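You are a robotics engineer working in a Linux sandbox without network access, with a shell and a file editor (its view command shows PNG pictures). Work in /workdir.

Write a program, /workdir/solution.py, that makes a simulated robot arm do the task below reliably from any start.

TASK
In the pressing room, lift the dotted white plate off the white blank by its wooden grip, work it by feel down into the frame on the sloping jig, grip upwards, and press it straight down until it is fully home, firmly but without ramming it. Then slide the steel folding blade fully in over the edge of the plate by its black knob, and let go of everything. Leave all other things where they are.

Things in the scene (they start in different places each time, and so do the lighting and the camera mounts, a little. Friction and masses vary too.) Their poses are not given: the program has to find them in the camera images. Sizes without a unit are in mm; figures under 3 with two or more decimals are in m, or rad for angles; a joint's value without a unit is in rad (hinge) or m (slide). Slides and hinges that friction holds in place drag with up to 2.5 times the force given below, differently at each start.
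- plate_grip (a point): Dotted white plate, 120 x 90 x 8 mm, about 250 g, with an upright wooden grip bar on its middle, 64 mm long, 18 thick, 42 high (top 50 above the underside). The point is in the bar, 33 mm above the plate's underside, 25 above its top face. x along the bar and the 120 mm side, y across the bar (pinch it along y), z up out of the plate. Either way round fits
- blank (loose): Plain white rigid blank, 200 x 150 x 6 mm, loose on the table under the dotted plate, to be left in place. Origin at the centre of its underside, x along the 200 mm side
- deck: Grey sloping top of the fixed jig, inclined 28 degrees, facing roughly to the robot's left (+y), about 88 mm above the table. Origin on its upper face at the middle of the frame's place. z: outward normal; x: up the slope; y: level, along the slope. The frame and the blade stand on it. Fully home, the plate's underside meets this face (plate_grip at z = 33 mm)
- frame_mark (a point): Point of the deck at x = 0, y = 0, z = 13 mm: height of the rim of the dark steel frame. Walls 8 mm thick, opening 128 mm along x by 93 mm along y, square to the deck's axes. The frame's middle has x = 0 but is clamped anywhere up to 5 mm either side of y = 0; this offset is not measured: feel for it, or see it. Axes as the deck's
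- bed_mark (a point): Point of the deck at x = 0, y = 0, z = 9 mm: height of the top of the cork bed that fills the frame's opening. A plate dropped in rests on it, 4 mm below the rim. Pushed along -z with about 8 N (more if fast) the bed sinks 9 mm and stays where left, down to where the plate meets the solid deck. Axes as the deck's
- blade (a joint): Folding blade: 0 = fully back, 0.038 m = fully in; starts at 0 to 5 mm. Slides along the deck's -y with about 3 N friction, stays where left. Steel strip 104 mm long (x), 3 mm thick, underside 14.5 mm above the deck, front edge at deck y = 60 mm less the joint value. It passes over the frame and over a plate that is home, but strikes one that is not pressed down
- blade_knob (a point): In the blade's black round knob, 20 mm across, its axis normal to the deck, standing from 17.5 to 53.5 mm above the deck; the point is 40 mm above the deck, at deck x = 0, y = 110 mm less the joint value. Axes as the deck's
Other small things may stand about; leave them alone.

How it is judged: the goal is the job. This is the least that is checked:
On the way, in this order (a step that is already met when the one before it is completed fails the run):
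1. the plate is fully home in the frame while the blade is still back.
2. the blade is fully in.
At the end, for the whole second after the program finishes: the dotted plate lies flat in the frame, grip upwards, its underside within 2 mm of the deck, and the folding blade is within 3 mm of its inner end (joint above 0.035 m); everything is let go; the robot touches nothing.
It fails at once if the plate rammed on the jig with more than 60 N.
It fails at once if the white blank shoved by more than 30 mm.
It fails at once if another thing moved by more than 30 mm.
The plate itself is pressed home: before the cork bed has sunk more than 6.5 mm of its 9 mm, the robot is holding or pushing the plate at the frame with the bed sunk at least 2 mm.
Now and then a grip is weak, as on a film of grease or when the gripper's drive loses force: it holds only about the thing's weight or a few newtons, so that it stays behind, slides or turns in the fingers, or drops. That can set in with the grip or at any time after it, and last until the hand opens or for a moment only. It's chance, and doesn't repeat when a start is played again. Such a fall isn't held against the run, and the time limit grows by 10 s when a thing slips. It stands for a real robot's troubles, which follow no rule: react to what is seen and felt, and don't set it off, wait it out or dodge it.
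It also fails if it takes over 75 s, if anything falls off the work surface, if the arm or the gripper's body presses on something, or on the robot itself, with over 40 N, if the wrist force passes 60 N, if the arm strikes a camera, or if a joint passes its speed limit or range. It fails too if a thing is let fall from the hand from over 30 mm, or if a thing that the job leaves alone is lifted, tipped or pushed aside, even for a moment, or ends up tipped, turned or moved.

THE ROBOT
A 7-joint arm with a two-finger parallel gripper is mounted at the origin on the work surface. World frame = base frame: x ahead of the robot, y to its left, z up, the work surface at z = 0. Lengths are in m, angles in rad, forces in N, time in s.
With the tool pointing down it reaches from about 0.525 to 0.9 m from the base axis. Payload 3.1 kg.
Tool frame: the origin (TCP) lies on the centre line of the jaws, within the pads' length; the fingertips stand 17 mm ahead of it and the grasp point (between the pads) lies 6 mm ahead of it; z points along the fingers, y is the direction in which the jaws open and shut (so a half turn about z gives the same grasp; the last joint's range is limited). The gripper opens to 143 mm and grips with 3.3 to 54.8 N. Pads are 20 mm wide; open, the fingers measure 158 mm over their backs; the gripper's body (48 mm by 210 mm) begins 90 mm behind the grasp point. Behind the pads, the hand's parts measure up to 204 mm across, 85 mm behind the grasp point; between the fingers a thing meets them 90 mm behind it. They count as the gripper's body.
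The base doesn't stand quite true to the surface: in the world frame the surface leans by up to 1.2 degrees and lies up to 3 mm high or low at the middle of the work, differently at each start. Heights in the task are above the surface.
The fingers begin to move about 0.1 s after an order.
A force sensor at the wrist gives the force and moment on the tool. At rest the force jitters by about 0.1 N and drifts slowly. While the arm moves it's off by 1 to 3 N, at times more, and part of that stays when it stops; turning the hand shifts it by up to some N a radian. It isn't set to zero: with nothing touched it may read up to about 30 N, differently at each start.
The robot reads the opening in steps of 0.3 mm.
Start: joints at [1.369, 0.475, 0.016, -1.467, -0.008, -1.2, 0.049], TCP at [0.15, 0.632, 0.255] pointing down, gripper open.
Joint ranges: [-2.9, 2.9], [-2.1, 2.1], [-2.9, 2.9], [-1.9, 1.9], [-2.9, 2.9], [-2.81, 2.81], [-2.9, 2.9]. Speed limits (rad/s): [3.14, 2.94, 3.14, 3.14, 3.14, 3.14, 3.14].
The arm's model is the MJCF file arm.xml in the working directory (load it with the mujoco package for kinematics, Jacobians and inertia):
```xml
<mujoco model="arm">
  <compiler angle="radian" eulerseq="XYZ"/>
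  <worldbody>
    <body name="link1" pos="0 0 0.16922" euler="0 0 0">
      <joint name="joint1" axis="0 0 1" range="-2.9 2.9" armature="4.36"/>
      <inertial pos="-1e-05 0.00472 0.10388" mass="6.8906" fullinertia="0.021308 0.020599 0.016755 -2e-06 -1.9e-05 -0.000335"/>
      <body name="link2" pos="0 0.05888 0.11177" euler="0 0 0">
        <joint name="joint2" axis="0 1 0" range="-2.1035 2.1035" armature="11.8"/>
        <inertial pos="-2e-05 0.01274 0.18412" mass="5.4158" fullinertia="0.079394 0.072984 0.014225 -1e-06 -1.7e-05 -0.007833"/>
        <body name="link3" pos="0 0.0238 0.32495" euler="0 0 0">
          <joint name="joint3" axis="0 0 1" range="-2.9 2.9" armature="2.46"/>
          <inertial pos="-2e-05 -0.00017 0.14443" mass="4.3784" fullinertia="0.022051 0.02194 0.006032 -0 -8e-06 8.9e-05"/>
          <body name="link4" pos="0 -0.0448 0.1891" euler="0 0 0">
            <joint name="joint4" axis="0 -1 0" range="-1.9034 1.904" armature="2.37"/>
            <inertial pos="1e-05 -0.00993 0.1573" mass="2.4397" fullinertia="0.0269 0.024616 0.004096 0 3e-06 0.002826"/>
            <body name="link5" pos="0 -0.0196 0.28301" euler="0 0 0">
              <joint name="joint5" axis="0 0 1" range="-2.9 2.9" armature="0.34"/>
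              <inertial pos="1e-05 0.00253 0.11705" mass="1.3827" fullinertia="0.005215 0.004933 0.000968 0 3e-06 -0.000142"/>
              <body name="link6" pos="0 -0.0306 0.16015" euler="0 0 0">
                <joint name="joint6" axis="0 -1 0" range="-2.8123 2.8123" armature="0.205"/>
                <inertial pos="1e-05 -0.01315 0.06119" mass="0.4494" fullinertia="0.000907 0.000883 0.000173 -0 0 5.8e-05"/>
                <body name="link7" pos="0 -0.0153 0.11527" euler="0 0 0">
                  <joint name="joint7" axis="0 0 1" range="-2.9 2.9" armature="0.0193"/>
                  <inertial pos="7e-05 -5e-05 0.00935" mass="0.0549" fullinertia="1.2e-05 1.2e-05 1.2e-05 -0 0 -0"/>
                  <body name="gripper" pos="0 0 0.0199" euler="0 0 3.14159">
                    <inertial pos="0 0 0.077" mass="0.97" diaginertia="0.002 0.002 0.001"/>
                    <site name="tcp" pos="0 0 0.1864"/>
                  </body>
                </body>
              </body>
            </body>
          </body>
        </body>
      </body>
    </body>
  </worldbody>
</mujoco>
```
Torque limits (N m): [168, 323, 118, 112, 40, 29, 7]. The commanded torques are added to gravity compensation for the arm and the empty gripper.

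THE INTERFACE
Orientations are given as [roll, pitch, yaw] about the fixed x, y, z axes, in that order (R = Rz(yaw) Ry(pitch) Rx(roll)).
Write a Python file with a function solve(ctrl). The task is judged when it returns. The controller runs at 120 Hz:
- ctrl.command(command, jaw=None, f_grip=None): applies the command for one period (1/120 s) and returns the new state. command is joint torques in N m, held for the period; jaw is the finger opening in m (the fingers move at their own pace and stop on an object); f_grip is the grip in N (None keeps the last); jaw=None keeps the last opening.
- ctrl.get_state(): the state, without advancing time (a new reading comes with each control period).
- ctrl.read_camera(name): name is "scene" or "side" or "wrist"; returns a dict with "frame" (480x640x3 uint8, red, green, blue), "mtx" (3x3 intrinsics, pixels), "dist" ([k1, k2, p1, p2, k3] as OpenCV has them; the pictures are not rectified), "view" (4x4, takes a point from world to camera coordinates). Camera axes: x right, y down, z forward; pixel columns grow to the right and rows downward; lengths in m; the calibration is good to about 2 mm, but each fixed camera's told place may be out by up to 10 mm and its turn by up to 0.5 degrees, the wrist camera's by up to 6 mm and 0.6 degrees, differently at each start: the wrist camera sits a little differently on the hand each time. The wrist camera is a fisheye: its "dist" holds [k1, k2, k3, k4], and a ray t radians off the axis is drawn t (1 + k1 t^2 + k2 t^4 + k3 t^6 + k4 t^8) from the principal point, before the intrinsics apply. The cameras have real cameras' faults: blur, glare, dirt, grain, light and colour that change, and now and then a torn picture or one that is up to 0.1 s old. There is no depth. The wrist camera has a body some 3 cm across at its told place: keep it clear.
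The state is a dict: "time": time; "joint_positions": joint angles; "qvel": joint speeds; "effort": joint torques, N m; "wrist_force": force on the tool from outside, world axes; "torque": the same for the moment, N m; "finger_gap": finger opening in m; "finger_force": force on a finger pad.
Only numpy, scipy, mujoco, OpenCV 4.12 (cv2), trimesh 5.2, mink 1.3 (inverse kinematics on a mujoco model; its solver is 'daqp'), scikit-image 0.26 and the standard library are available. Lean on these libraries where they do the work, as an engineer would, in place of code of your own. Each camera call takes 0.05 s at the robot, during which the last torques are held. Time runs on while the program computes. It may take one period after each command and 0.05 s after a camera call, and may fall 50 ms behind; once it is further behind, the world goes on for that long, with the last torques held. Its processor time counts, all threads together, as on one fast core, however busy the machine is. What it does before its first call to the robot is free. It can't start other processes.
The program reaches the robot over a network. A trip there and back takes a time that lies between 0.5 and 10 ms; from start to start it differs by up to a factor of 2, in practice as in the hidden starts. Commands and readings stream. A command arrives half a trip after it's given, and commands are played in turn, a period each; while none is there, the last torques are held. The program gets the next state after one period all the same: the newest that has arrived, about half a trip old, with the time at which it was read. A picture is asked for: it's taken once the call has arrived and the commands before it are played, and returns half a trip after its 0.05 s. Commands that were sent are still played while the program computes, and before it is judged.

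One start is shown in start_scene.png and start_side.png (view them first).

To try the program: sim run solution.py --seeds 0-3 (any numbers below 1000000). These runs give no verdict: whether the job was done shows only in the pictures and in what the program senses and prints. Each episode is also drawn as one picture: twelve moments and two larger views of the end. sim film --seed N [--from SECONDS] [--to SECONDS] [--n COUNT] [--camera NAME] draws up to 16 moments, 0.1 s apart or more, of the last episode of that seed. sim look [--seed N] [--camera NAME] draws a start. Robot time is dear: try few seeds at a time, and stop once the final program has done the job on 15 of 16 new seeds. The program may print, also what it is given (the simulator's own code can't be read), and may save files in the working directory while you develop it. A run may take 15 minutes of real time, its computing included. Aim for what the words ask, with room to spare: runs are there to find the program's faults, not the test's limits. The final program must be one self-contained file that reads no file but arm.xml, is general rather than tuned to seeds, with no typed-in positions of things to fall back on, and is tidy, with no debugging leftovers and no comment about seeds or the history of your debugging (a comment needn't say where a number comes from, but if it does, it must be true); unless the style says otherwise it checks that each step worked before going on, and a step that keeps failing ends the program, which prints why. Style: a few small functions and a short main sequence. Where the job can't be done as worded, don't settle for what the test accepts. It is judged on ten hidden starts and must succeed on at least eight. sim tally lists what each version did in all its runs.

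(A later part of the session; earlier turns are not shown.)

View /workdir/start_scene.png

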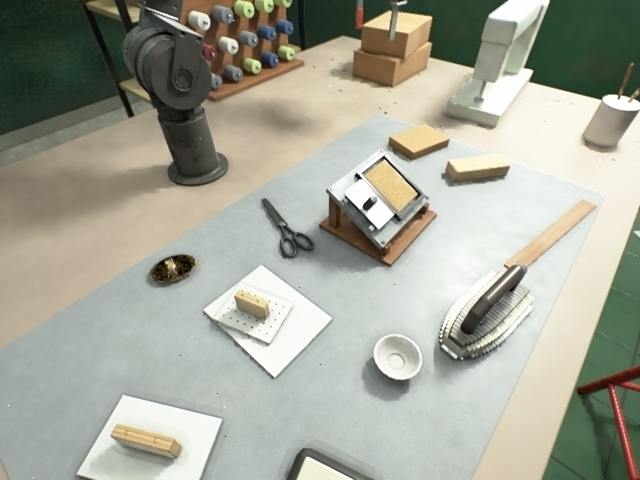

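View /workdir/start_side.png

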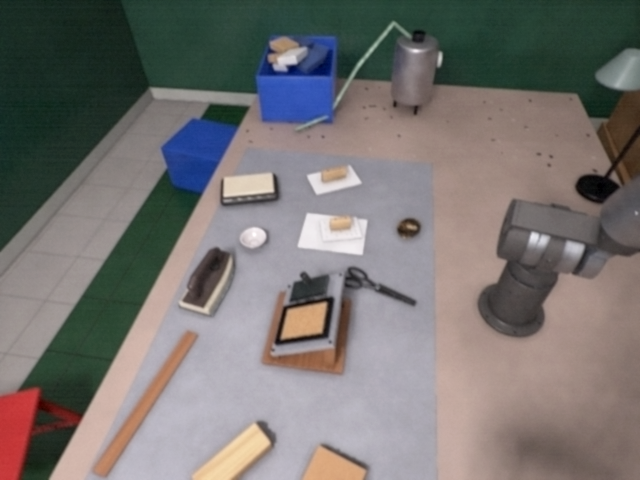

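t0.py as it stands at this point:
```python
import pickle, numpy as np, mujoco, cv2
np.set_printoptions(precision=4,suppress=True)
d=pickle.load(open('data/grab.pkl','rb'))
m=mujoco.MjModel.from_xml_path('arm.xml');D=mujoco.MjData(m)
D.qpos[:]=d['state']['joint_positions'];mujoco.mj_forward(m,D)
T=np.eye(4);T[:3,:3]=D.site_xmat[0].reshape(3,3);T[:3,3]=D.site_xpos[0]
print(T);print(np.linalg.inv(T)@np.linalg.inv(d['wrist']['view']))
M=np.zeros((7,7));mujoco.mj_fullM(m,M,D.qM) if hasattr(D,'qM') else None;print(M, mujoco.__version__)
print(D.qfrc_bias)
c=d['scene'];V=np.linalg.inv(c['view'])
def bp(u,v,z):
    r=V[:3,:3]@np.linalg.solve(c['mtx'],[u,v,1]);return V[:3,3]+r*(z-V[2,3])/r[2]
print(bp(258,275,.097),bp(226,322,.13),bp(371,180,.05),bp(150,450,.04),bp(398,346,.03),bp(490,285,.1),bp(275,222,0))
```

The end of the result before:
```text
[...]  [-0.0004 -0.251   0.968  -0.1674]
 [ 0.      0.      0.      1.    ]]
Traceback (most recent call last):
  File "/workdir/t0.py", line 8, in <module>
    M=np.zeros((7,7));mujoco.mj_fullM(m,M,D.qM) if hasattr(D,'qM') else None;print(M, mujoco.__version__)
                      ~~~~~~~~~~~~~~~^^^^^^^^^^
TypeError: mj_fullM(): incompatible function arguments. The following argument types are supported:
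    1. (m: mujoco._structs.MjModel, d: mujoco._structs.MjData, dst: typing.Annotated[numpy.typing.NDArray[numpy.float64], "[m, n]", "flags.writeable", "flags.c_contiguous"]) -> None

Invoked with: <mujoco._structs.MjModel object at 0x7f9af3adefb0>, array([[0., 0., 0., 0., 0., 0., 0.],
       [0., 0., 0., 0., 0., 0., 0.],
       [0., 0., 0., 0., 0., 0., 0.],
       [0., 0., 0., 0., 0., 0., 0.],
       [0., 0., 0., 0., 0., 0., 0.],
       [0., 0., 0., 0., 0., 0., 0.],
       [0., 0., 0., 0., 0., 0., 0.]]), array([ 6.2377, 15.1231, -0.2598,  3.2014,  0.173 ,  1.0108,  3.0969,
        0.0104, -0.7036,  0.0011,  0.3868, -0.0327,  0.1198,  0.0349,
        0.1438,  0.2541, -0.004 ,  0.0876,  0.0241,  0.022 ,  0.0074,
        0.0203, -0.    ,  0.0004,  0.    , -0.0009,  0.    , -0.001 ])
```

```bash
cd /workdir; sed -i 's/^M=np.zeros.*/M=np.zeros((7,7));mujoco.mj_fullM(m,D,M);print(M)/' t0.py; python t0.py
```

```text
[[ 0.2314  0.9729 -0.0023  0.1492]
 [ 0.9729 -0.2314 -0.001   0.6322]
 [-0.0015 -0.002  -1.      0.2546]
 [ 0.      0.      0.      1.    ]]
[[-0.0001 -0.968  -0.251   0.0764]
 [ 1.     -0.0002  0.0004  0.0174]
 [-0.0004 -0.251   0.968  -0.1674]
 [ 0.      0.      0.      1.    ]]
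[[ 6.2377 -0.2598  1.0108  0.0011  0.1438  0.0074 -0.001 ]
 [-0.2598 15.1231  0.173  -0.7036  0.0349  0.022   0.    ]
 [ 1.0108  0.173   3.2014  0.0104  0.1198  0.0241 -0.0009]
 [ 0.0011 -0.7036  0.0104  3.0969 -0.0327  0.0876  0.    ]
 [ 0.1438  0.0349  0.1198 -0.0327  0.3868 -0.004   0.0004]
 [ 0.0074  0.022   0.0241  0.0876 -0.004   0.2541 -0.    ]
 [-0.001   0.     -0.0009  0.      0.0004 -0.      0.0203]]
[  0.     -40.5171  -1.5946  14.5289  -0.5731  -0.0035   0.    ]
[ 0.5151 -0.1968  0.097 ] [ 0.5588 -0.2996  0.13  ] [0.5039 0.1957 0.05  ] [ 0.5644 -0.4663  0.04  ] [ 0.7568 -0.1375  0.03  ] [0.8345 0.0047 0.1   ] [ 0.3726 -0.0124  0.    ]
```

```bash
cd /workdir; for s in 4 5 6 7 8 9 10 11 12 13 14 15; do sim look --seed $s --camera side; done >/dev/null; python - <<'E'
import cv2,numpy as np
ims=[cv2.imread(f'pics/look_{i}.png')[100:460,130:530] for i in range(5,17)]
cv2.imwrite('m.png',np.vstack([np.hstack(ims[i:i+4]) for i in (0,4,8)]))
E
```

View /workdir/m.png

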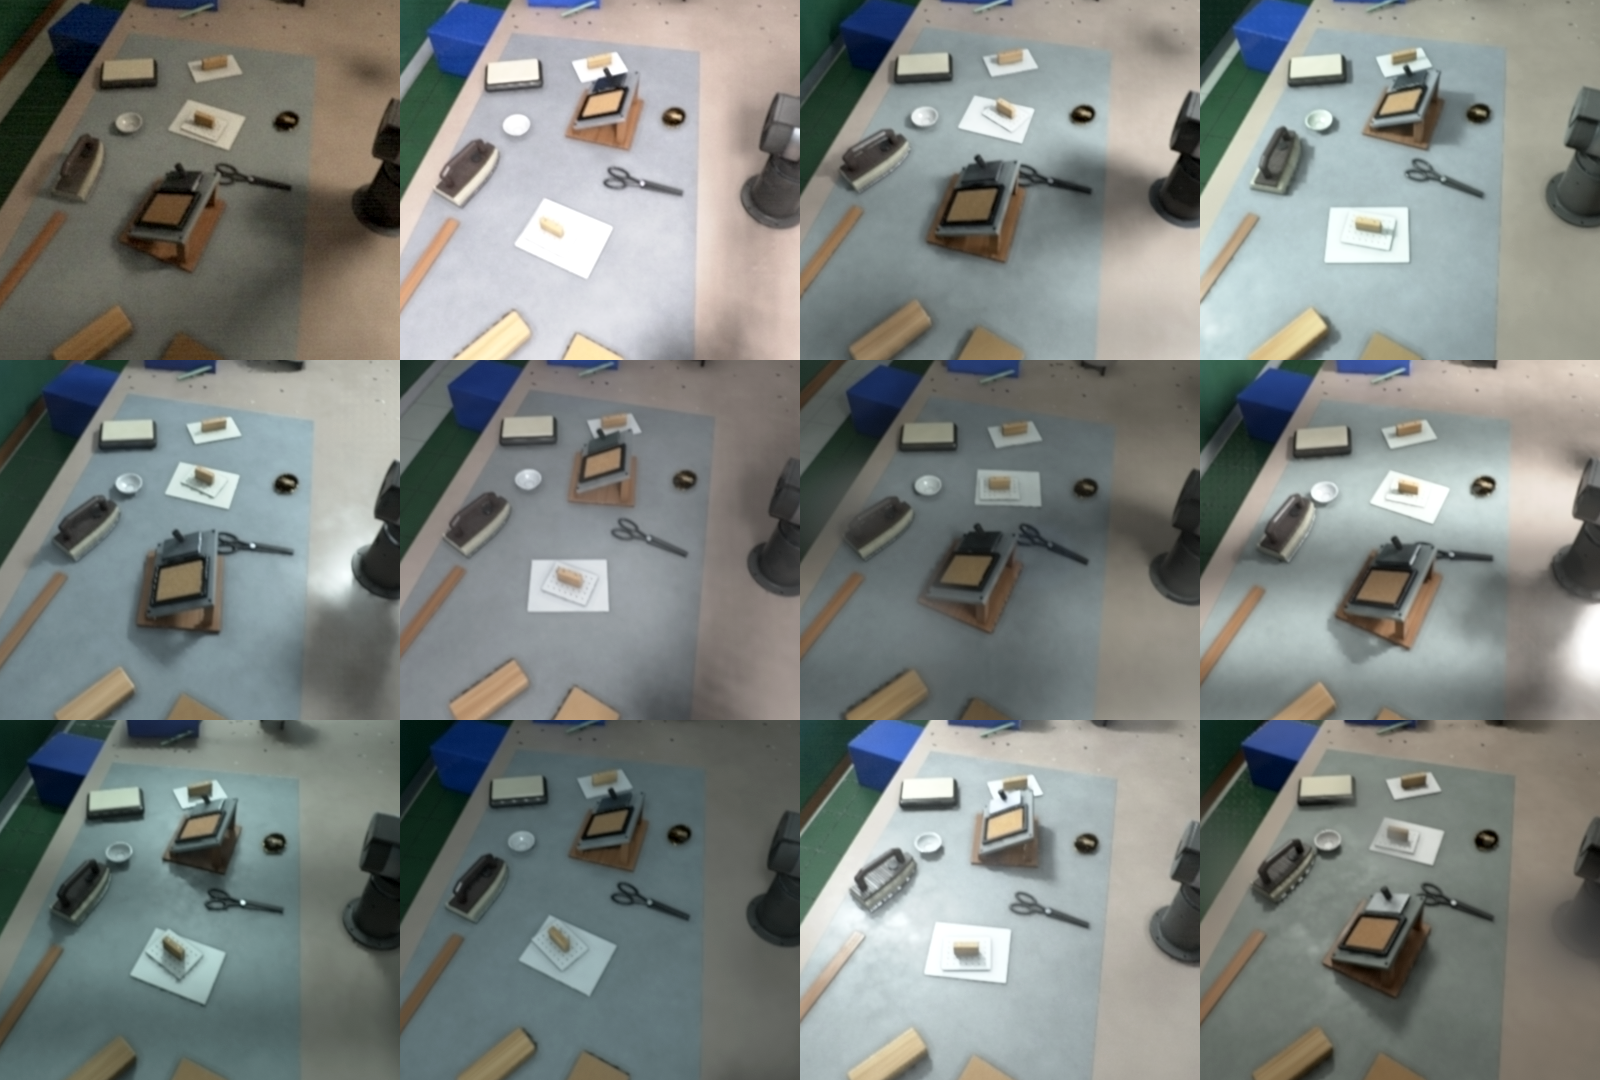

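```bash
cd /workdir; cat > arm_part.py <<'E'
import cv2
import mink
import mujoco
import numpy as np
from scipy.spatial.transform import Rotation, Slerp

DT = 1 / 120
TORQUE_MAX = np.array([168, 323, 118, 112, 40, 29, 7]) * 0.8

def pose(xyz=(0, 0, 0), rotvec=(0, 0, 0)):
    T = np.eye(4)
    T[:3, :3] = Rotation.from_rotvec(rotvec).as_matrix()
    T[:3, 3] = xyz
    return T

FLIP = pose(rotvec=(0, np.pi, 0))

class Arm:
    def __init__(self, ctrl):
        self.ctrl = ctrl
        self.model = mujoco.MjModel.from_xml_path("arm.xml")
        self.data = mujoco.MjData(self.model)
        self.ik = mink.Configuration(self.model)
        self.reach = mink.FrameTask("tcp", "site", 1.0, 0.3, lm_damping=1e-3)
        self.posture = mink.PostureTask(self.model, [0, 0, 0.01, 0, 0, 0, 0])
        self.posture.set_target(np.zeros(7))
        self.posture.gain = 0.02
        self.limits = [mink.ConfigurationLimit(self.model, min_distance_from_limits=0.03),
                       mink.VelocityLimit(self.model, {f"joint{i}": 2.2 for i in range(1, 8)})]
        self.state = ctrl.get_state()
        self.ik.update(np.array(self.state["joint_positions"]))
        self.speed = np.zeros(7)
        self.integral = np.zeros(7)
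        self.goal = self.tcp()
        self.log = []

    def tcp(self):
        self.data.qpos[:] = self.state["joint_positions"]
        mujoco.mj_kinematics(self.model, self.data)
        T = np.eye(4)
        T[:3, :3], T[:3, 3] = self.data.site_xmat[0].reshape(3, 3), self.data.site_xpos[0]
        return T

    def step(self, goal=None, **jaw):
        if goal is not None:
            self.goal = goal
        self.reach.set_target(mink.SE3.from_matrix(self.goal))
        q_ref = self.ik.q
        speed = mink.solve_ik(self.ik, [self.reach, self.posture], DT, "daqp", damping=1e-6, limits=self.limits)
        self.ik.integrate_inplace(speed, DT)
        accel = np.clip((speed - self.speed) / DT, -12, 12)
        self.speed = speed
        self.data.qpos[:], self.data.qvel[:] = self.state["joint_positions"], self.state["qvel"]
        mujoco.mj_forward(self.model, self.data)
        M = np.zeros((7, 7))
        mujoco.mj_fullM(self.model, self.data, M)
        error = q_ref - self.data.qpos
        W = np.array([25, 25, 25, 25, 30, 30, 35.])
        self.integral = np.clip(self.integral + 5 * DT * (M @ (W**2 * error)), -0.1 * TORQUE_MAX, 0.1 * TORQUE_MAX)
        tau = M @ (accel + W**2 * error + 1.6 * W * (speed - self.data.qvel)) + self.integral
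        self.state = self.ctrl.command(np.clip(tau, -TORQUE_MAX, TORQUE_MAX), **jaw)
        s = self.state
        self.log.append(np.r_[s['time'], q_ref, s['joint_positions'], s['qvel'], tau, s['wrist_force'], s['torque'], s['finger_gap'], s['finger_force'], self.goal[:3,3], self.tcp()[:3,3]])

    def wait(self, seconds, **jaw):
        for _ in range(round(seconds / DT)):
            self.step(**jaw)

    def move(self, goal, speed=0.35):
        start = self.goal
        turn = Rotation.from_matrix(goal[:3, :3] @ start[:3, :3].T).as_rotvec()
        shift = goal[:3, 3] - start[:3, 3]
        d = np.linalg.norm(shift)
        n = round(max(d / speed, np.linalg.norm(turn) / 0.9, 2 * np.sqrt(d), 0.3) / DT)
        for t in np.arange(1, n + 1) / n:
            s = t**3 * (10 - 15 * t + 6 * t**2)
            T = pose(start[:3, 3] + s * shift, s * turn)
            T[:3, :3] = T[:3, :3] @ start[:3, :3]
            self.step(T)
E
cp arm_part.py collect.py; cat >> collect.py <<'E'
import pickle, time, os
def down(x,y,z,yaw,tilt=0): return pose((x,y,z),(0,0,yaw))@pose(rotvec=(0,tilt,0))@pose(rotvec=(np.pi,0,0))
def solve(ctrl):
    a=Arm(ctrl); out=[]
    def snap(n):
        a.wait(.3); T=a.tcp(); c=ctrl.read_camera(n); c['tcp']=T; c['name']=n; out.append(c); a.state=ctrl.get_state()
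    snap('scene'); snap('side'); snap('wrist')
    a.move(down(.52,.3,.36,.6)); snap('wrist')
    a.move(down(.56,0,.36,0)); snap('wrist'); snap('scene'); snap('side')
    for y in (.2,-.2):
        a.move(down(.56,y,.30,0)); snap('wrist')
        a.move(down(.56,y,.19,0)); snap('wrist')
        a.move(down(.58,y,.19,.2,.49)); snap('wrist')
        a.move(down(.56,y,.22,0))
    pickle.dump(dict(pics=out,log=np.array(a.log)),open('data/c%d.pkl'%len(os.listdir('data')),'wb'))
E
python - <<'E'
import numpy as np,time
exec(open('/workdir/collect.py').read())
class C:
    def __init__(s):
        s.m=mujoco.MjModel.from_xml_path('arm.xml');s.m.opt.gravity[:]=0;s.m.opt.timestep=1/960;s.d=mujoco.MjData(s.m);s.d.qpos[:]=[1.369, 0.475, 0.016, -1.467, -0.008, -1.2, 0.049];s.prev=np.zeros(7)
    def get_state(s): return dict(time=s.d.time,joint_positions=s.d.qpos.copy(),qvel=s.d.qvel.copy(),wrist_force=np.zeros(3),torque=np.zeros(3),finger_gap=0,finger_force=0)
    def command(s,t,**k):
        s.d.qfrc_applied[:]=s.prev;s.prev=t;mujoco.mj_step(s.m,s.d,8);return s.get_state()
    def read_camera(s,n): return {}
a=Arm(C());np.set_printoptions(precision=4,suppress=True,linewidth=150)
t=time.time()
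for p in [(.52,.3,.36,.6),(.56,0,.36,0),(.56,.2,.19,0),(.58,.2,.19,.2,.49),(.50,.19,.035,0),(.48,.19,.035,0),(.48,.19,.1,0),(.56,-.2,.19,0)]:
    a.move(down(*p));a.wait(.3);print(p,a.tcp()[:3,3],a.tcp()[:3,2],a.ik.q)
L=np.array(a.log);print((time.time()-t)/len(L),abs(L[:,1:8]-L[:,8:15]).max(0),abs(L[:,15:22]).max(0))
E
```

```text
(0.52, 0.3, 0.36, 0.6) [0.5201 0.2999 0.36  ] [ 0.  0. -1.] [ 0.5696  0.3269 -0.0004 -1.4398  0.0001 -1.3749 -0.0308]
(0.56, 0, 0.36, 0) [ 0.56   -0.0001  0.36  ] [-0.  0. -1.] [ 0.0499  0.2498 -0.0007 -1.5429  0.0002 -1.3489  0.0492]
(0.56, 0.2, 0.19, 0) [0.56   0.2001 0.1899] [-0.0001 -0.     -1.    ] [ 0.3893  0.4383  0.0002 -1.691  -0.0001 -1.0122  0.3896]
(0.58, 0.2, 0.19, 0.2, 0.49) [0.5801 0.2    0.19  ] [-0.4616 -0.0936 -0.8822] [ 0.3416  0.7677  0.0008 -1.2073  0.0664 -1.6523  0.1313]
(0.5, 0.19, 0.035, 0) [0.5001 0.1905 0.0346] [-0.0006  0.0013 -1.    ] [ 0.646   0.6443 -0.313  -1.8734  0.3024 -0.6701  0.153 ]
(0.48, 0.19, 0.035, 0) [0.48  0.19  0.035] [ 0.0001 -0.0002 -1.    ] [ 0.8016  0.6991 -0.5132 -1.8734  0.5109 -0.7025 -0.01  ]
(0.48, 0.19, 0.1, 0) [0.48   0.19   0.1001] [ 0.      0.0001 -1.    ] [ 0.7422  0.5421 -0.4122 -1.8734  0.2964 -0.7863  0.1713]
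(0.56, -0.2, 0.19, 0) [ 0.56   -0.2001  0.19  ] [ 0. -0. -1.] [-0.2724  0.4445 -0.0327 -1.684   0.0166 -1.0134 -0.3107]
0.00018159401657923124 [0.0457 0.01   0.0573 0.0148 0.0326 0.0191 0.0224] [2.4923 1.0571 3.2894 1.6507 2.9099 2.2168 2.452 ]
```

```bash
cd /workdir; python - <<'E'
for f in ('arm_part.py','collect.py'):
    s=open(f).read()
    s=s.replace("[0, 0, 0.01, 0, 0, 0, 0])","[0, 0, 0.003, 0, 0, 0, 0])").replace("""        self.posture.set_target(np.zeros(7))
        self.posture.gain = 0.02
""","").replace("damping=1e-6","damping=1e-7").replace("lm_damping=1e-3","lm_damping=0")
    s=s.replace("""        self.speed = np.zeros(7)
""","""        self.posture.set_target(self.ik.q)
        self.speed = np.zeros(7)
""")
    s=s.replace("""        start = self.goal
""","""        start, posture = self.goal, self.posture.target_q
""").replace("""            self.step(T)
""","""            self.posture.set_target(posture + s * (-0.55 - posture))
            self.step(T)
""")
    open(f,'w').write(s)
E
cat > fake.py <<'E'
import mujoco, numpy as np
class C:
    def __init__(s):
        s.m=mujoco.MjModel.from_xml_path('arm.xml');s.m.opt.gravity[:]=0;s.m.opt.timestep=1/960;s.d=mujoco.MjData(s.m);s.d.qpos[:]=[1.369, 0.475, 0.016, -1.467, -0.008, -1.2, 0.049];s.prev=np.zeros(7)
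    def get_state(s): return dict(time=s.d.time,joint_positions=s.d.qpos.copy(),qvel=s.d.qvel.copy(),wrist_force=np.zeros(3),torque=np.zeros(3),finger_gap=0,finger_force=0)
    def command(s,t,**k):
        s.d.qfrc_applied[:]=s.prev;s.prev=t;mujoco.mj_step(s.m,s.d,8);return s.get_state()
    def read_camera(s,n): return {}
E
python - <<'E'
import numpy as np,time
from fake import C
exec(open('/workdir/collect.py').read())
a=Arm(C());np.set_printoptions(precision=4,suppress=True,linewidth=150)
for p in [(.52,.3,.36,.6),(.56,0,.36,0),(.56,.2,.19,0),(.58,.2,.19,.2,.49),(.50,.19,.035,0),(.48,.19,.035,0),(.48,.19,.1,0),(.56,-.2,.19,0),(.48,-.19,.035,-1.2),(.48,-.19,.035,1.2),(.46,-.19,.035,1.2)]:
    a.log=[];a.move(down(*p));a.wait(.3);L=np.array(a.log);print(p,a.tcp()[:3,3],a.ik.q,abs(L[:,15:22]).max())
E
sim run collect.py --seeds 4-5
```

```text
(0.52, 0.3, 0.36, 0.6) [0.5201 0.2999 0.36  ] [ 0.929   0.466  -0.55   -1.3378  0.2405 -1.4035 -0.2129] 0.7304187120707992
(0.56, 0, 0.36, 0) [ 0.56   -0.0001  0.36  ] [ 0.4448  0.384  -0.55   -1.4444  0.2012 -1.3694 -0.1129] 0.8561396144464363
(0.56, 0.2, 0.19, 0) [0.56   0.2001 0.1899] [ 0.7597  0.5943 -0.55   -1.578   0.3409 -1.0664  0.1199] 0.5786665316221445
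(0.58, 0.2, 0.19, 0.2, 0.49) [0.5801 0.2    0.19  ] [ 0.5964  0.9236 -0.55   -1.0977  0.401  -1.7206 -0.1137] 2.0726138569024997
(0.5, 0.19, 0.035, 0) [0.4999 0.1899 0.0349] [ 0.8016  0.7389 -0.55   -1.8189  0.5489 -0.7406 -0.0479] 2.188058860653985
(0.48, 0.19, 0.035, 0) [0.4799 0.19   0.035 ] [ 0.8249  0.7159 -0.55   -1.8654  0.55   -0.7159 -0.0417] 0.2987505435287122
(0.48, 0.19, 0.1, 0) [0.48   0.19   0.1001] [ 0.8353  0.5969 -0.55   -1.8444  0.415  -0.8164  0.0729] 0.4920162779719314
(0.56, -0.2, 0.19, 0) [ 0.56   -0.2001  0.19  ] [ 0.0737  0.5943 -0.55   -1.578   0.3409 -1.0664 -0.5661] 1.1570034501822677
(0.48, -0.19, 0.035, -1.2) [ 0.48  -0.19   0.035] [ 0.071   0.7159 -0.55   -1.8654  0.55   -0.7159  0.4045] 1.3871359101357823
(0.48, -0.19, 0.035, 1.2) [ 0.48  -0.19   0.035] [ 0.071   0.7159 -0.55   -1.8654  0.55   -0.7159 -1.9955] 1.6873849900004427
(0.46, -0.19, 0.035, 1.2) [ 0.46   -0.1901  0.035 ] [ 0.1771  0.7939 -0.7382 -1.8734  0.7529 -0.7779 -2.1793] 2.081054136661081
seed 4: ran (14.27 s)
  peaks (forces smoothed over 0.04 s; joint_speed as a share of its limit): {'wrist_N': 1.54, 'joint_speed': 0.66}
seed 5: ran (14.27 s)
  peaks (forces smoothed over 0.04 s; joint_speed as a share of its limit): {'wrist_N': 1.54, 'joint_speed': 0.67}
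seed 4 drawn, picture: /workdir/pics/film_3_4.png
seed 5 drawn, picture: /workdir/pics/film_3_5.png
2 run
```

```bash
cd /workdir; ls data; python - <<'E'
import pickle,cv2,numpy as np
np.set_printoptions(precision=4,suppress=True,linewidth=170)
for k in (1,2):
    d=pickle.load(open(f'data/c{k}.pkl','rb'))
    ims=[p['frame'][:,:,::-1] for p in d['pics']]
    ims=[ims[i] for i in (3,4,5,7,8,9,10,11,12)]
    cv2.imwrite(f'm{k}.png',np.vstack([np.hstack(ims[i:i+3]) for i in (0,3,6)]))
    L=d['log']
    print(abs(L[:,1:8]-L[:,8:15]).max(0))
    for p in d['pics']:
        if p['name']=='wrist': print((np.linalg.inv(p['tcp'])@np.linalg.inv(p['view']))[:3,2:].T.ravel())
    if k==1:
      for r in L[::20]: print(r[0].round(2),((r[37:40]-r[40:43])*1e3).round(1),r[22:29].round(1),r[29:32].round(1),r[32:35].round(2))
E
```

View /workdir/m1.png

View /workdir/m2.png

```text
c1.pkl
c2.pkl
grab.pkl
[0.0082 0.0098 0.0058 0.0125 0.0027 0.0139 0.0075]
[-0.251   0.0004  0.968   0.0764  0.0174 -0.1674]
[-0.251   0.0004  0.968   0.0764  0.0174 -0.1674]
[-0.251   0.0004  0.968   0.0764  0.0174 -0.1674]
[-0.2509  0.0004  0.968   0.0764  0.0174 -0.1674]
[-0.251   0.0004  0.968   0.0764  0.0174 -0.1674]
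[-0.251   0.0004  0.968   0.0764  0.0174 -0.1674]
[-0.251   0.0004  0.968   0.0764  0.0174 -0.1674]
[-0.2509  0.0004  0.968   0.0764  0.0174 -0.1674]
[-0.2509  0.0004  0.968   0.0764  0.0174 -0.1674]
0.01 [-0. -0. -0.] [ 0.3  1.3 -0.  -0.  -0.   0.   0. ] [  2.8 -15.   -3. ] [-0.87 -0.29  0.61]
0.18 [ 0. -0.  0.] [-0.1  0.1  0.  -0.2  0.  -0.  -0. ] [  3.  -15.   -2.9] [-0.87 -0.29  0.61]
0.39 [-0. -0.  0.] [ 0.1 -1.4  0.3 -0.1  0.1 -0.  -0. ] [  2.8 -14.6  -2.8] [-0.85 -0.29  0.61]
0.56 [-0. -0.  0.] [ 0.3 -1.3  0.4 -0.1  0.1 -0.  -0. ] [  3.2 -14.8  -2.7] [-0.87 -0.3   0.62]
0.78 [-0. -0.  0.] [ 0.1  0.6  0.2 -0.3  0.1 -0.  -0. ] [  3.1 -15.   -2.9] [-0.87 -0.3   0.62]
0.94 [-0. -0.  0.] [ 0.3 -1.5 -0.1  0.1  0.1 -0.  -0. ] [  2.9 -14.7  -3.1] [-0.88 -0.29  0.6 ]
1.16 [ 0.5 -0.4  0. ] [ -7.5 -16.3  -6.   -3.7   0.4  -0.2  -0. ] [  2.  -14.   -2.8] [-0.82 -0.22  0.61]
1.32 [-0.1 -0.1 -0.1] [ -9.3 -19.2  -8.   -3.4   0.5  -0.2  -0.1] [  1.8 -13.2  -3.4] [-0.8  -0.21  0.61]
1.49 [-0.4 -0.7 -0. ] [-10.   -9.4  -7.9  -1.2   0.4  -0.9  -0.1] [  2.6 -13.9  -2.8] [-0.81 -0.23  0.62]
1.66 [-0.2 -0.5  0. ] [-9.6  6.6 -5.3  2.1  0.4 -0.8 -0.2] [  3.6 -13.3  -3.1] [-0.86 -0.31  0.61]
1.82 [0.3 0.1 0.6] [-5.5 23.  -1.9  6.3  0.7 -0.7 -0.2] [  5.2 -15.4  -3.6] [-0.93 -0.4   0.59]
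1.99 [ 0.5 -0.2 -0. ] [-0.5 17.2  1.   3.   0.8 -0.7 -0.2] [  6.  -15.3  -1.5] [-0.99 -0.49  0.55]
2.16 [ 0.4 -0.  -0. ] [ 5.8 -0.3  3.2 -0.8  0.7 -0.6 -0.1] [  6.8 -15.7  -2.1] [-1.03 -0.52  0.51]
2.33 [ 0.3  0.1 -0. ] [ 6.6 -7.5  2.9 -1.9  0.5 -0.6 -0.1] [  5.9 -16.3  -2.9] [-1.03 -0.53  0.5 ]
2.49 [-0.   0.2 -0.1] [-1.3  3.9 -1.4  1.   0.4 -0.6 -0.1] [  5.8 -15.3  -3.1] [-0.98 -0.46  0.49]
2.66 [-0.1  0.2 -0.1] [-2.1  5.7 -1.3  1.3  0.2 -0.5 -0.1] [  5.5 -15.1  -2.9] [-0.98 -0.44  0.5 ]
2.88 [-0.1  0.1 -0.1] [-3.2 -0.8 -1.3 -0.2 -0.1 -0.5 -0.1] [  5.3 -15.3  -2.9] [-0.97 -0.44  0.5 ]
3.05 [ 0.8 -0.  -0.1] [-12.8 -19.3  -2.9  -5.2  -1.1   0.8   0.2] [  5.4 -13.8  -3.4] [-0.86 -0.44  0.5 ]
3.22 [ 0.3  0.2 -0.1] [-15.   -7.7  -2.3  -3.1  -0.8   0.5   0.2] [  6.8 -14.3  -1.8] [-0.89 -0.47  0.44]
3.38 [-0.1 -0.1 -0. ] [-9.6  4.6 -0.3  0.5 -0.5  0.5  0.1] [  6.2 -15.1  -1.9] [-1.01 -0.49  0.36]
3.55 [ 0.  -0.2 -0. ] [ 2.6  5.2  2.1  0.9 -0.3  0.5  0.1] [  7.3 -17.7  -2.8] [-1.13 -0.51  0.25]
3.72 [0.4 0.6 0.1] [11.4  8.1  4.   2.4  1.  -0.1  0.1] [  7.6 -17.3  -3.1] [-1.21 -0.52  0.17]
3.88 [-0.6  0.3  0.1] [ 6.5  1.3  3.1  1.2  0.6 -0.7  0.1] [  7.3 -17.1  -3.1] [-1.16 -0.51  0.14]
4.05 [-0.3  0.4  0. ] [-2.   5.   1.6  1.6  0.4 -0.6  0.1] [  7.2 -16.4  -2.9] [-1.1  -0.51  0.14]
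4.22 [-0.1  0.4 -0. ] [-0.3  5.2  1.8  1.5  0.3 -0.6  0.1] [  7.1 -16.6  -2.7] [-1.11 -0.51  0.15]
4.43 [-0.   0.3  0. ] [ 1.9  3.2  1.7  1.6  0.4 -0.6  0.1] [  7.1 -16.4  -3. ] [-1.1  -0.52  0.15]
4.6 [-0.   0.2  0. ] [ 2.9  2.8  1.7  1.3  0.4 -0.5  0.1] [  7.  -16.4  -2.8] [-1.11 -0.51  0.16]
4.82 [-0.  0. -0.] [ 2.1  4.6  1.5  1.3  0.3 -0.6  0.1] [  7.  -16.3  -3.1] [-1.11 -0.5   0.14]
5.03 [-0.   0.1 -0. ] [ 5.7  4.1  1.7  0.9  0.4 -0.5  0.1] [  7.1 -16.4  -2.9] [-1.12 -0.51  0.15]
5.2 [ 0.8 -0.3 -0.5] [16.5 11.1  3.7 -3.1  0.9  0.9  0.2] [  7.2 -17.8  -2.5] [-1.22 -0.51  0.15]
5.37 [ 0.3 -0.1 -0.2] [ 9.6 17.2  2.8 -0.5  0.8  0.7  0.2] [  6.9 -17.   -3.2] [-1.17 -0.5   0.15]
5.53 [0.2 0.3 0.2] [-1.5 10.3  0.8  3.6  0.5  0.5  0.2] [  7.5 -15.9  -4.2] [-1.07 -0.52  0.15]
5.7 [0.4 0.5 0.3] [-8.  -7.4 -1.4  1.3  0.2  0.4  0.1] [  7.4 -15.4  -3.5] [-1.01 -0.51  0.15]
5.87 [0.2 0.1 0.1] [-4.1 -3.7 -0.9  0.9  0.3  0.5  0.1] [  7.1 -15.8  -2.9] [-1.06 -0.5   0.15]
6.03 [ 0.1 -0.4  0.1] [2.4 4.2 0.2 1.2 0.5 0.6 0.1] [  7.4 -16.7  -3.2] [-1.13 -0.53  0.15]
6.2 [ 0.1 -0.4  0.1] [ 0.7  2.5 -0.4  1.6  0.4  0.6  0.1] [  6.9 -16.5  -3.1] [-1.11 -0.51  0.14]
6.42 [-0.4 -0.4 -0.3] [ 1.2 24.7  0.2 -8.5  0.9  1.2 -0.1] [  7.4 -16.1  -1.6] [-1.09 -0.51  0.13]
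6.58 [-0.2 -0.  -0.2] [ 2.5 16.  -0.2 -2.3  0.8  0.9 -0.2] [  7.4 -16.4  -2.6] [-1.12 -0.51  0.15]
6.75 [-0.  -0.4 -0.4] [ -0.4 -11.3  -2.    3.2   0.1   0.2  -0.1] [  7.2 -17.5  -4.1] [-1.1  -0.52  0.14]
6.92 [ 0.  -0.4 -0.2] [-2.4 -4.1 -2.7 -0.   0.3  0.4 -0.1] [  7.1 -16.4  -3.8] [-1.12 -0.5   0.15]
7.08 [ 0.1 -0.1  0.3] [-2.6  6.  -2.  -1.3  0.5  0.6 -0.1] [  7.2 -16.4  -3.2] [-1.11 -0.5   0.15]
7.3 [0.  0.  0.3] [-2.6  5.6 -2.   0.1  0.4  0.4 -0.1] [  7.1 -16.5  -2.9] [-1.1  -0.5   0.15]
7.47 [-1.   0.2  0.5] [-16.9  78.4  -0.2  20.3   0.7  -2.7  -0.3] [  6.9 -16.8  -2.9] [-1.07 -0.53  0.22]
7.63 [-0.7 -0.2  0.4] [  5.1 -14.8  -1.1  -4.9   0.2  -0.4  -0.2] [  9.4 -15.7  -4.1] [-0.87 -0.94  0.47]
7.8 [ 0.5  0.1 -0.2] [  9.5 -64.9  -2.4 -15.    0.4   0.8  -0.1] [ 10.4 -14.9  -5.2] [-0.7  -1.14  0.62]
7.97 [ 0.2  0.1 -0.1] [-1.3  0.8 -1.3  0.8  0.5 -0.5 -0.1] [  9.9 -15.   -5.3] [-0.7  -1.08  0.61]
8.13 [ 0.1  0.1 -0. ] [-0.2 -0.4 -1.4  0.1  0.5 -0.1 -0. ] [  9.5 -15.   -5.2] [-0.7  -1.08  0.61]
8.36 [ 0.6 -0.4 -0.4] [ 18.  -97.2  -3.7 -20.1  -1.    2.5   0.3] [ 11.1 -14.7  -5.9] [-0.71 -1.17  0.6 ]
8.52 [ 0.4 -0.4 -0.4] [ 7.5 -8.  -1.1 -4.2 -1.   1.4  0.3] [  8.5 -15.8  -4.2] [-0.95 -0.85  0.39]
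8.69 [-0.2  0.   0.2] [-15.1  73.2  -0.5  15.    0.1  -0.9   0.1] [  6.5 -16.9  -3.2] [-1.1  -0.47  0.17]
8.86 [-0.3  0.2  0.1] [-1.  -7.7 -1.1 -2.1 -0.7  0.5  0.1] [  6.9 -15.9  -3.1] [-1.07 -0.5   0.15]
9.02 [-0.1 -0.2 -0.1] [-14.9 -18.9  -3.8  -3.8  -1.    0.1  -0.2] [  6.8 -14.8  -2.9] [-0.99 -0.51  0.14]
9.19 [-1.1 -0.  -0. ] [-16.5 -12.2  -3.5  -1.8  -0.9  -0.8  -0.3] [  6.9 -15.1  -2.8] [-1.   -0.51  0.14]
9.36 [-0.6  0.   0. ] [-12.7   4.1  -1.8   1.8  -0.6  -0.7  -0.3] [  7.6 -14.9  -2.5] [-1.05 -0.5   0.15]
9.52 [ 0.3 -0.2  0.5] [-2.3 10.1  0.6  5.3 -0.2 -0.8 -0.3] [  6.9 -16.9  -3.5] [-1.14 -0.51  0.14]
9.69 [ 0.5  0.2 -0.3] [ 7.6 12.5  2.8  1.7  1.  -0.7 -0.2] [  7.5 -17.7  -1.9] [-1.2  -0.5   0.14]
9.86 [ 0.5  0.2 -0.1] [11.7  0.4  3.6 -1.7  0.7 -0.6 -0.1] [  7.4 -17.8  -2.3] [-1.22 -0.51  0.15]
10.02 [ 0.3  0.2 -0.1] [ 4.7  0.   2.7 -0.4  0.6 -0.6 -0.1] [  6.8 -16.9  -2.7] [-1.16 -0.52  0.15]
10.19 [ 0.1  0.3 -0.1] [-1.9  3.8  1.7  1.4  0.3 -0.6 -0.1] [  7.3 -16.3  -3. ] [-1.1  -0.52  0.14]
10.36 [ 0.   0.3 -0.1] [ 0.1  4.   1.9  1.   0.2 -0.5 -0. ] [  7.3 -16.3  -3. ] [-1.11 -0.51  0.15]
10.58 [ 0.8 -0.  -0.4] [ 2.5 22.9  2.4 -8.7  0.9  1.4 -0.1] [  6.9 -16.4  -1.6] [-1.11 -0.51  0.14]
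10.74 [ 0.3 -0.2 -0.2] [ 1.6 18.1  1.9 -2.8  0.8  0.9 -0.2] [  7.3 -15.6  -2.7] [-1.1  -0.52  0.14]
10.91 [-0.1 -0.3 -0.4] [ -0.7 -11.1  -0.3   2.7   0.2   0.2  -0.1] [  6.4 -16.4  -4.1] [-1.12 -0.5   0.14]
11.08 [-0.2 -0.4 -0.2] [-2.6 -6.5 -1.1  0.5  0.3  0.3 -0.1] [  7.3 -16.2  -3.3] [-1.12 -0.52  0.15]
11.24 [-0.  -0.2  0.3] [-1.9  4.7 -0.8 -1.3  0.5  0.6 -0.1] [  7.4 -16.3  -3.1] [-1.12 -0.5   0.14]
11.41 [-0.  -0.2  0.4] [-2.1  3.2 -1.3 -1.1  0.5  0.5 -0.1] [  7.3 -16.2  -2.7] [-1.11 -0.52  0.14]
11.62 [-0.9  0.4  0.6] [ 4.1 73.6  1.3 18.8 -1.4 -2.3  0.1] [  6.5 -16.6  -2.5] [-1.1  -0.5   0.22]
11.79 [-0.6  0.1  0.5] [ 2.1 -9.3 -2.  -3.5 -0.2 -0.5 -0.2] [  8.6 -16.   -3.8] [-0.9  -0.93  0.46]
11.96 [ 0.4 -0.2 -0.1] [  0.1 -58.5  -4.5 -12.9   0.2   0.6  -0.1] [ 10.5 -15.   -5.6] [-0.7  -1.15  0.61]
12.12 [ 0.1 -0.3 -0.1] [ 0.3  1.8 -2.   0.4 -0.7 -0.5 -0.1] [  9.9 -15.   -5.1] [-0.68 -1.09  0.62]
12.29 [ 0.  -0.2 -0.1] [-1.1 -0.8 -2.   0.2 -0.4 -0.2 -0.1] [  9.3 -15.3  -5.1] [-0.71 -1.08  0.62]
12.51 [ 0.7  0.2 -0.7] [ -2.1 -90.8  -5.  -17.3   1.5   2.1   0.2] [ 10.5 -15.5  -5.6] [-0.73 -1.14  0.63]
12.68 [ 0.5  0.2 -0.6] [ -3.1 -15.4  -1.5  -5.6   0.8   1.3   0.1] [  9.  -15.9  -3.9] [-0.93 -0.87  0.42]
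12.84 [-0.1  0.1  0.1] [-1.4 67.4  2.6 12.9 -0.2 -0.5  0.1] [  6.  -16.2  -2.7] [-1.11 -0.45  0.18]
[0.0082 0.0098 0.0058 0.0125 0.0027 0.0139 0.0075]
[-0.2509  0.0004  0.968   0.0764  0.0174 -0.1674]
[-0.251   0.0004  0.968   0.0764  0.0174 -0.1674]
[-0.251   0.0004  0.968   0.0764  0.0174 -0.1674]
[-0.2509  0.0004  0.968   0.0764  0.0174 -0.1674]
[-0.251   0.0004  0.968   0.0764  0.0174 -0.1674]
[-0.251   0.0004  0.968   0.0764  0.0174 -0.1674]
[-0.251   0.0004  0.968   0.0764  0.0174 -0.1674]
[-0.2509  0.0004  0.968   0.0764  0.0174 -0.1674]
[-0.251   0.0004  0.968   0.0764  0.0174 -0.1674]
```

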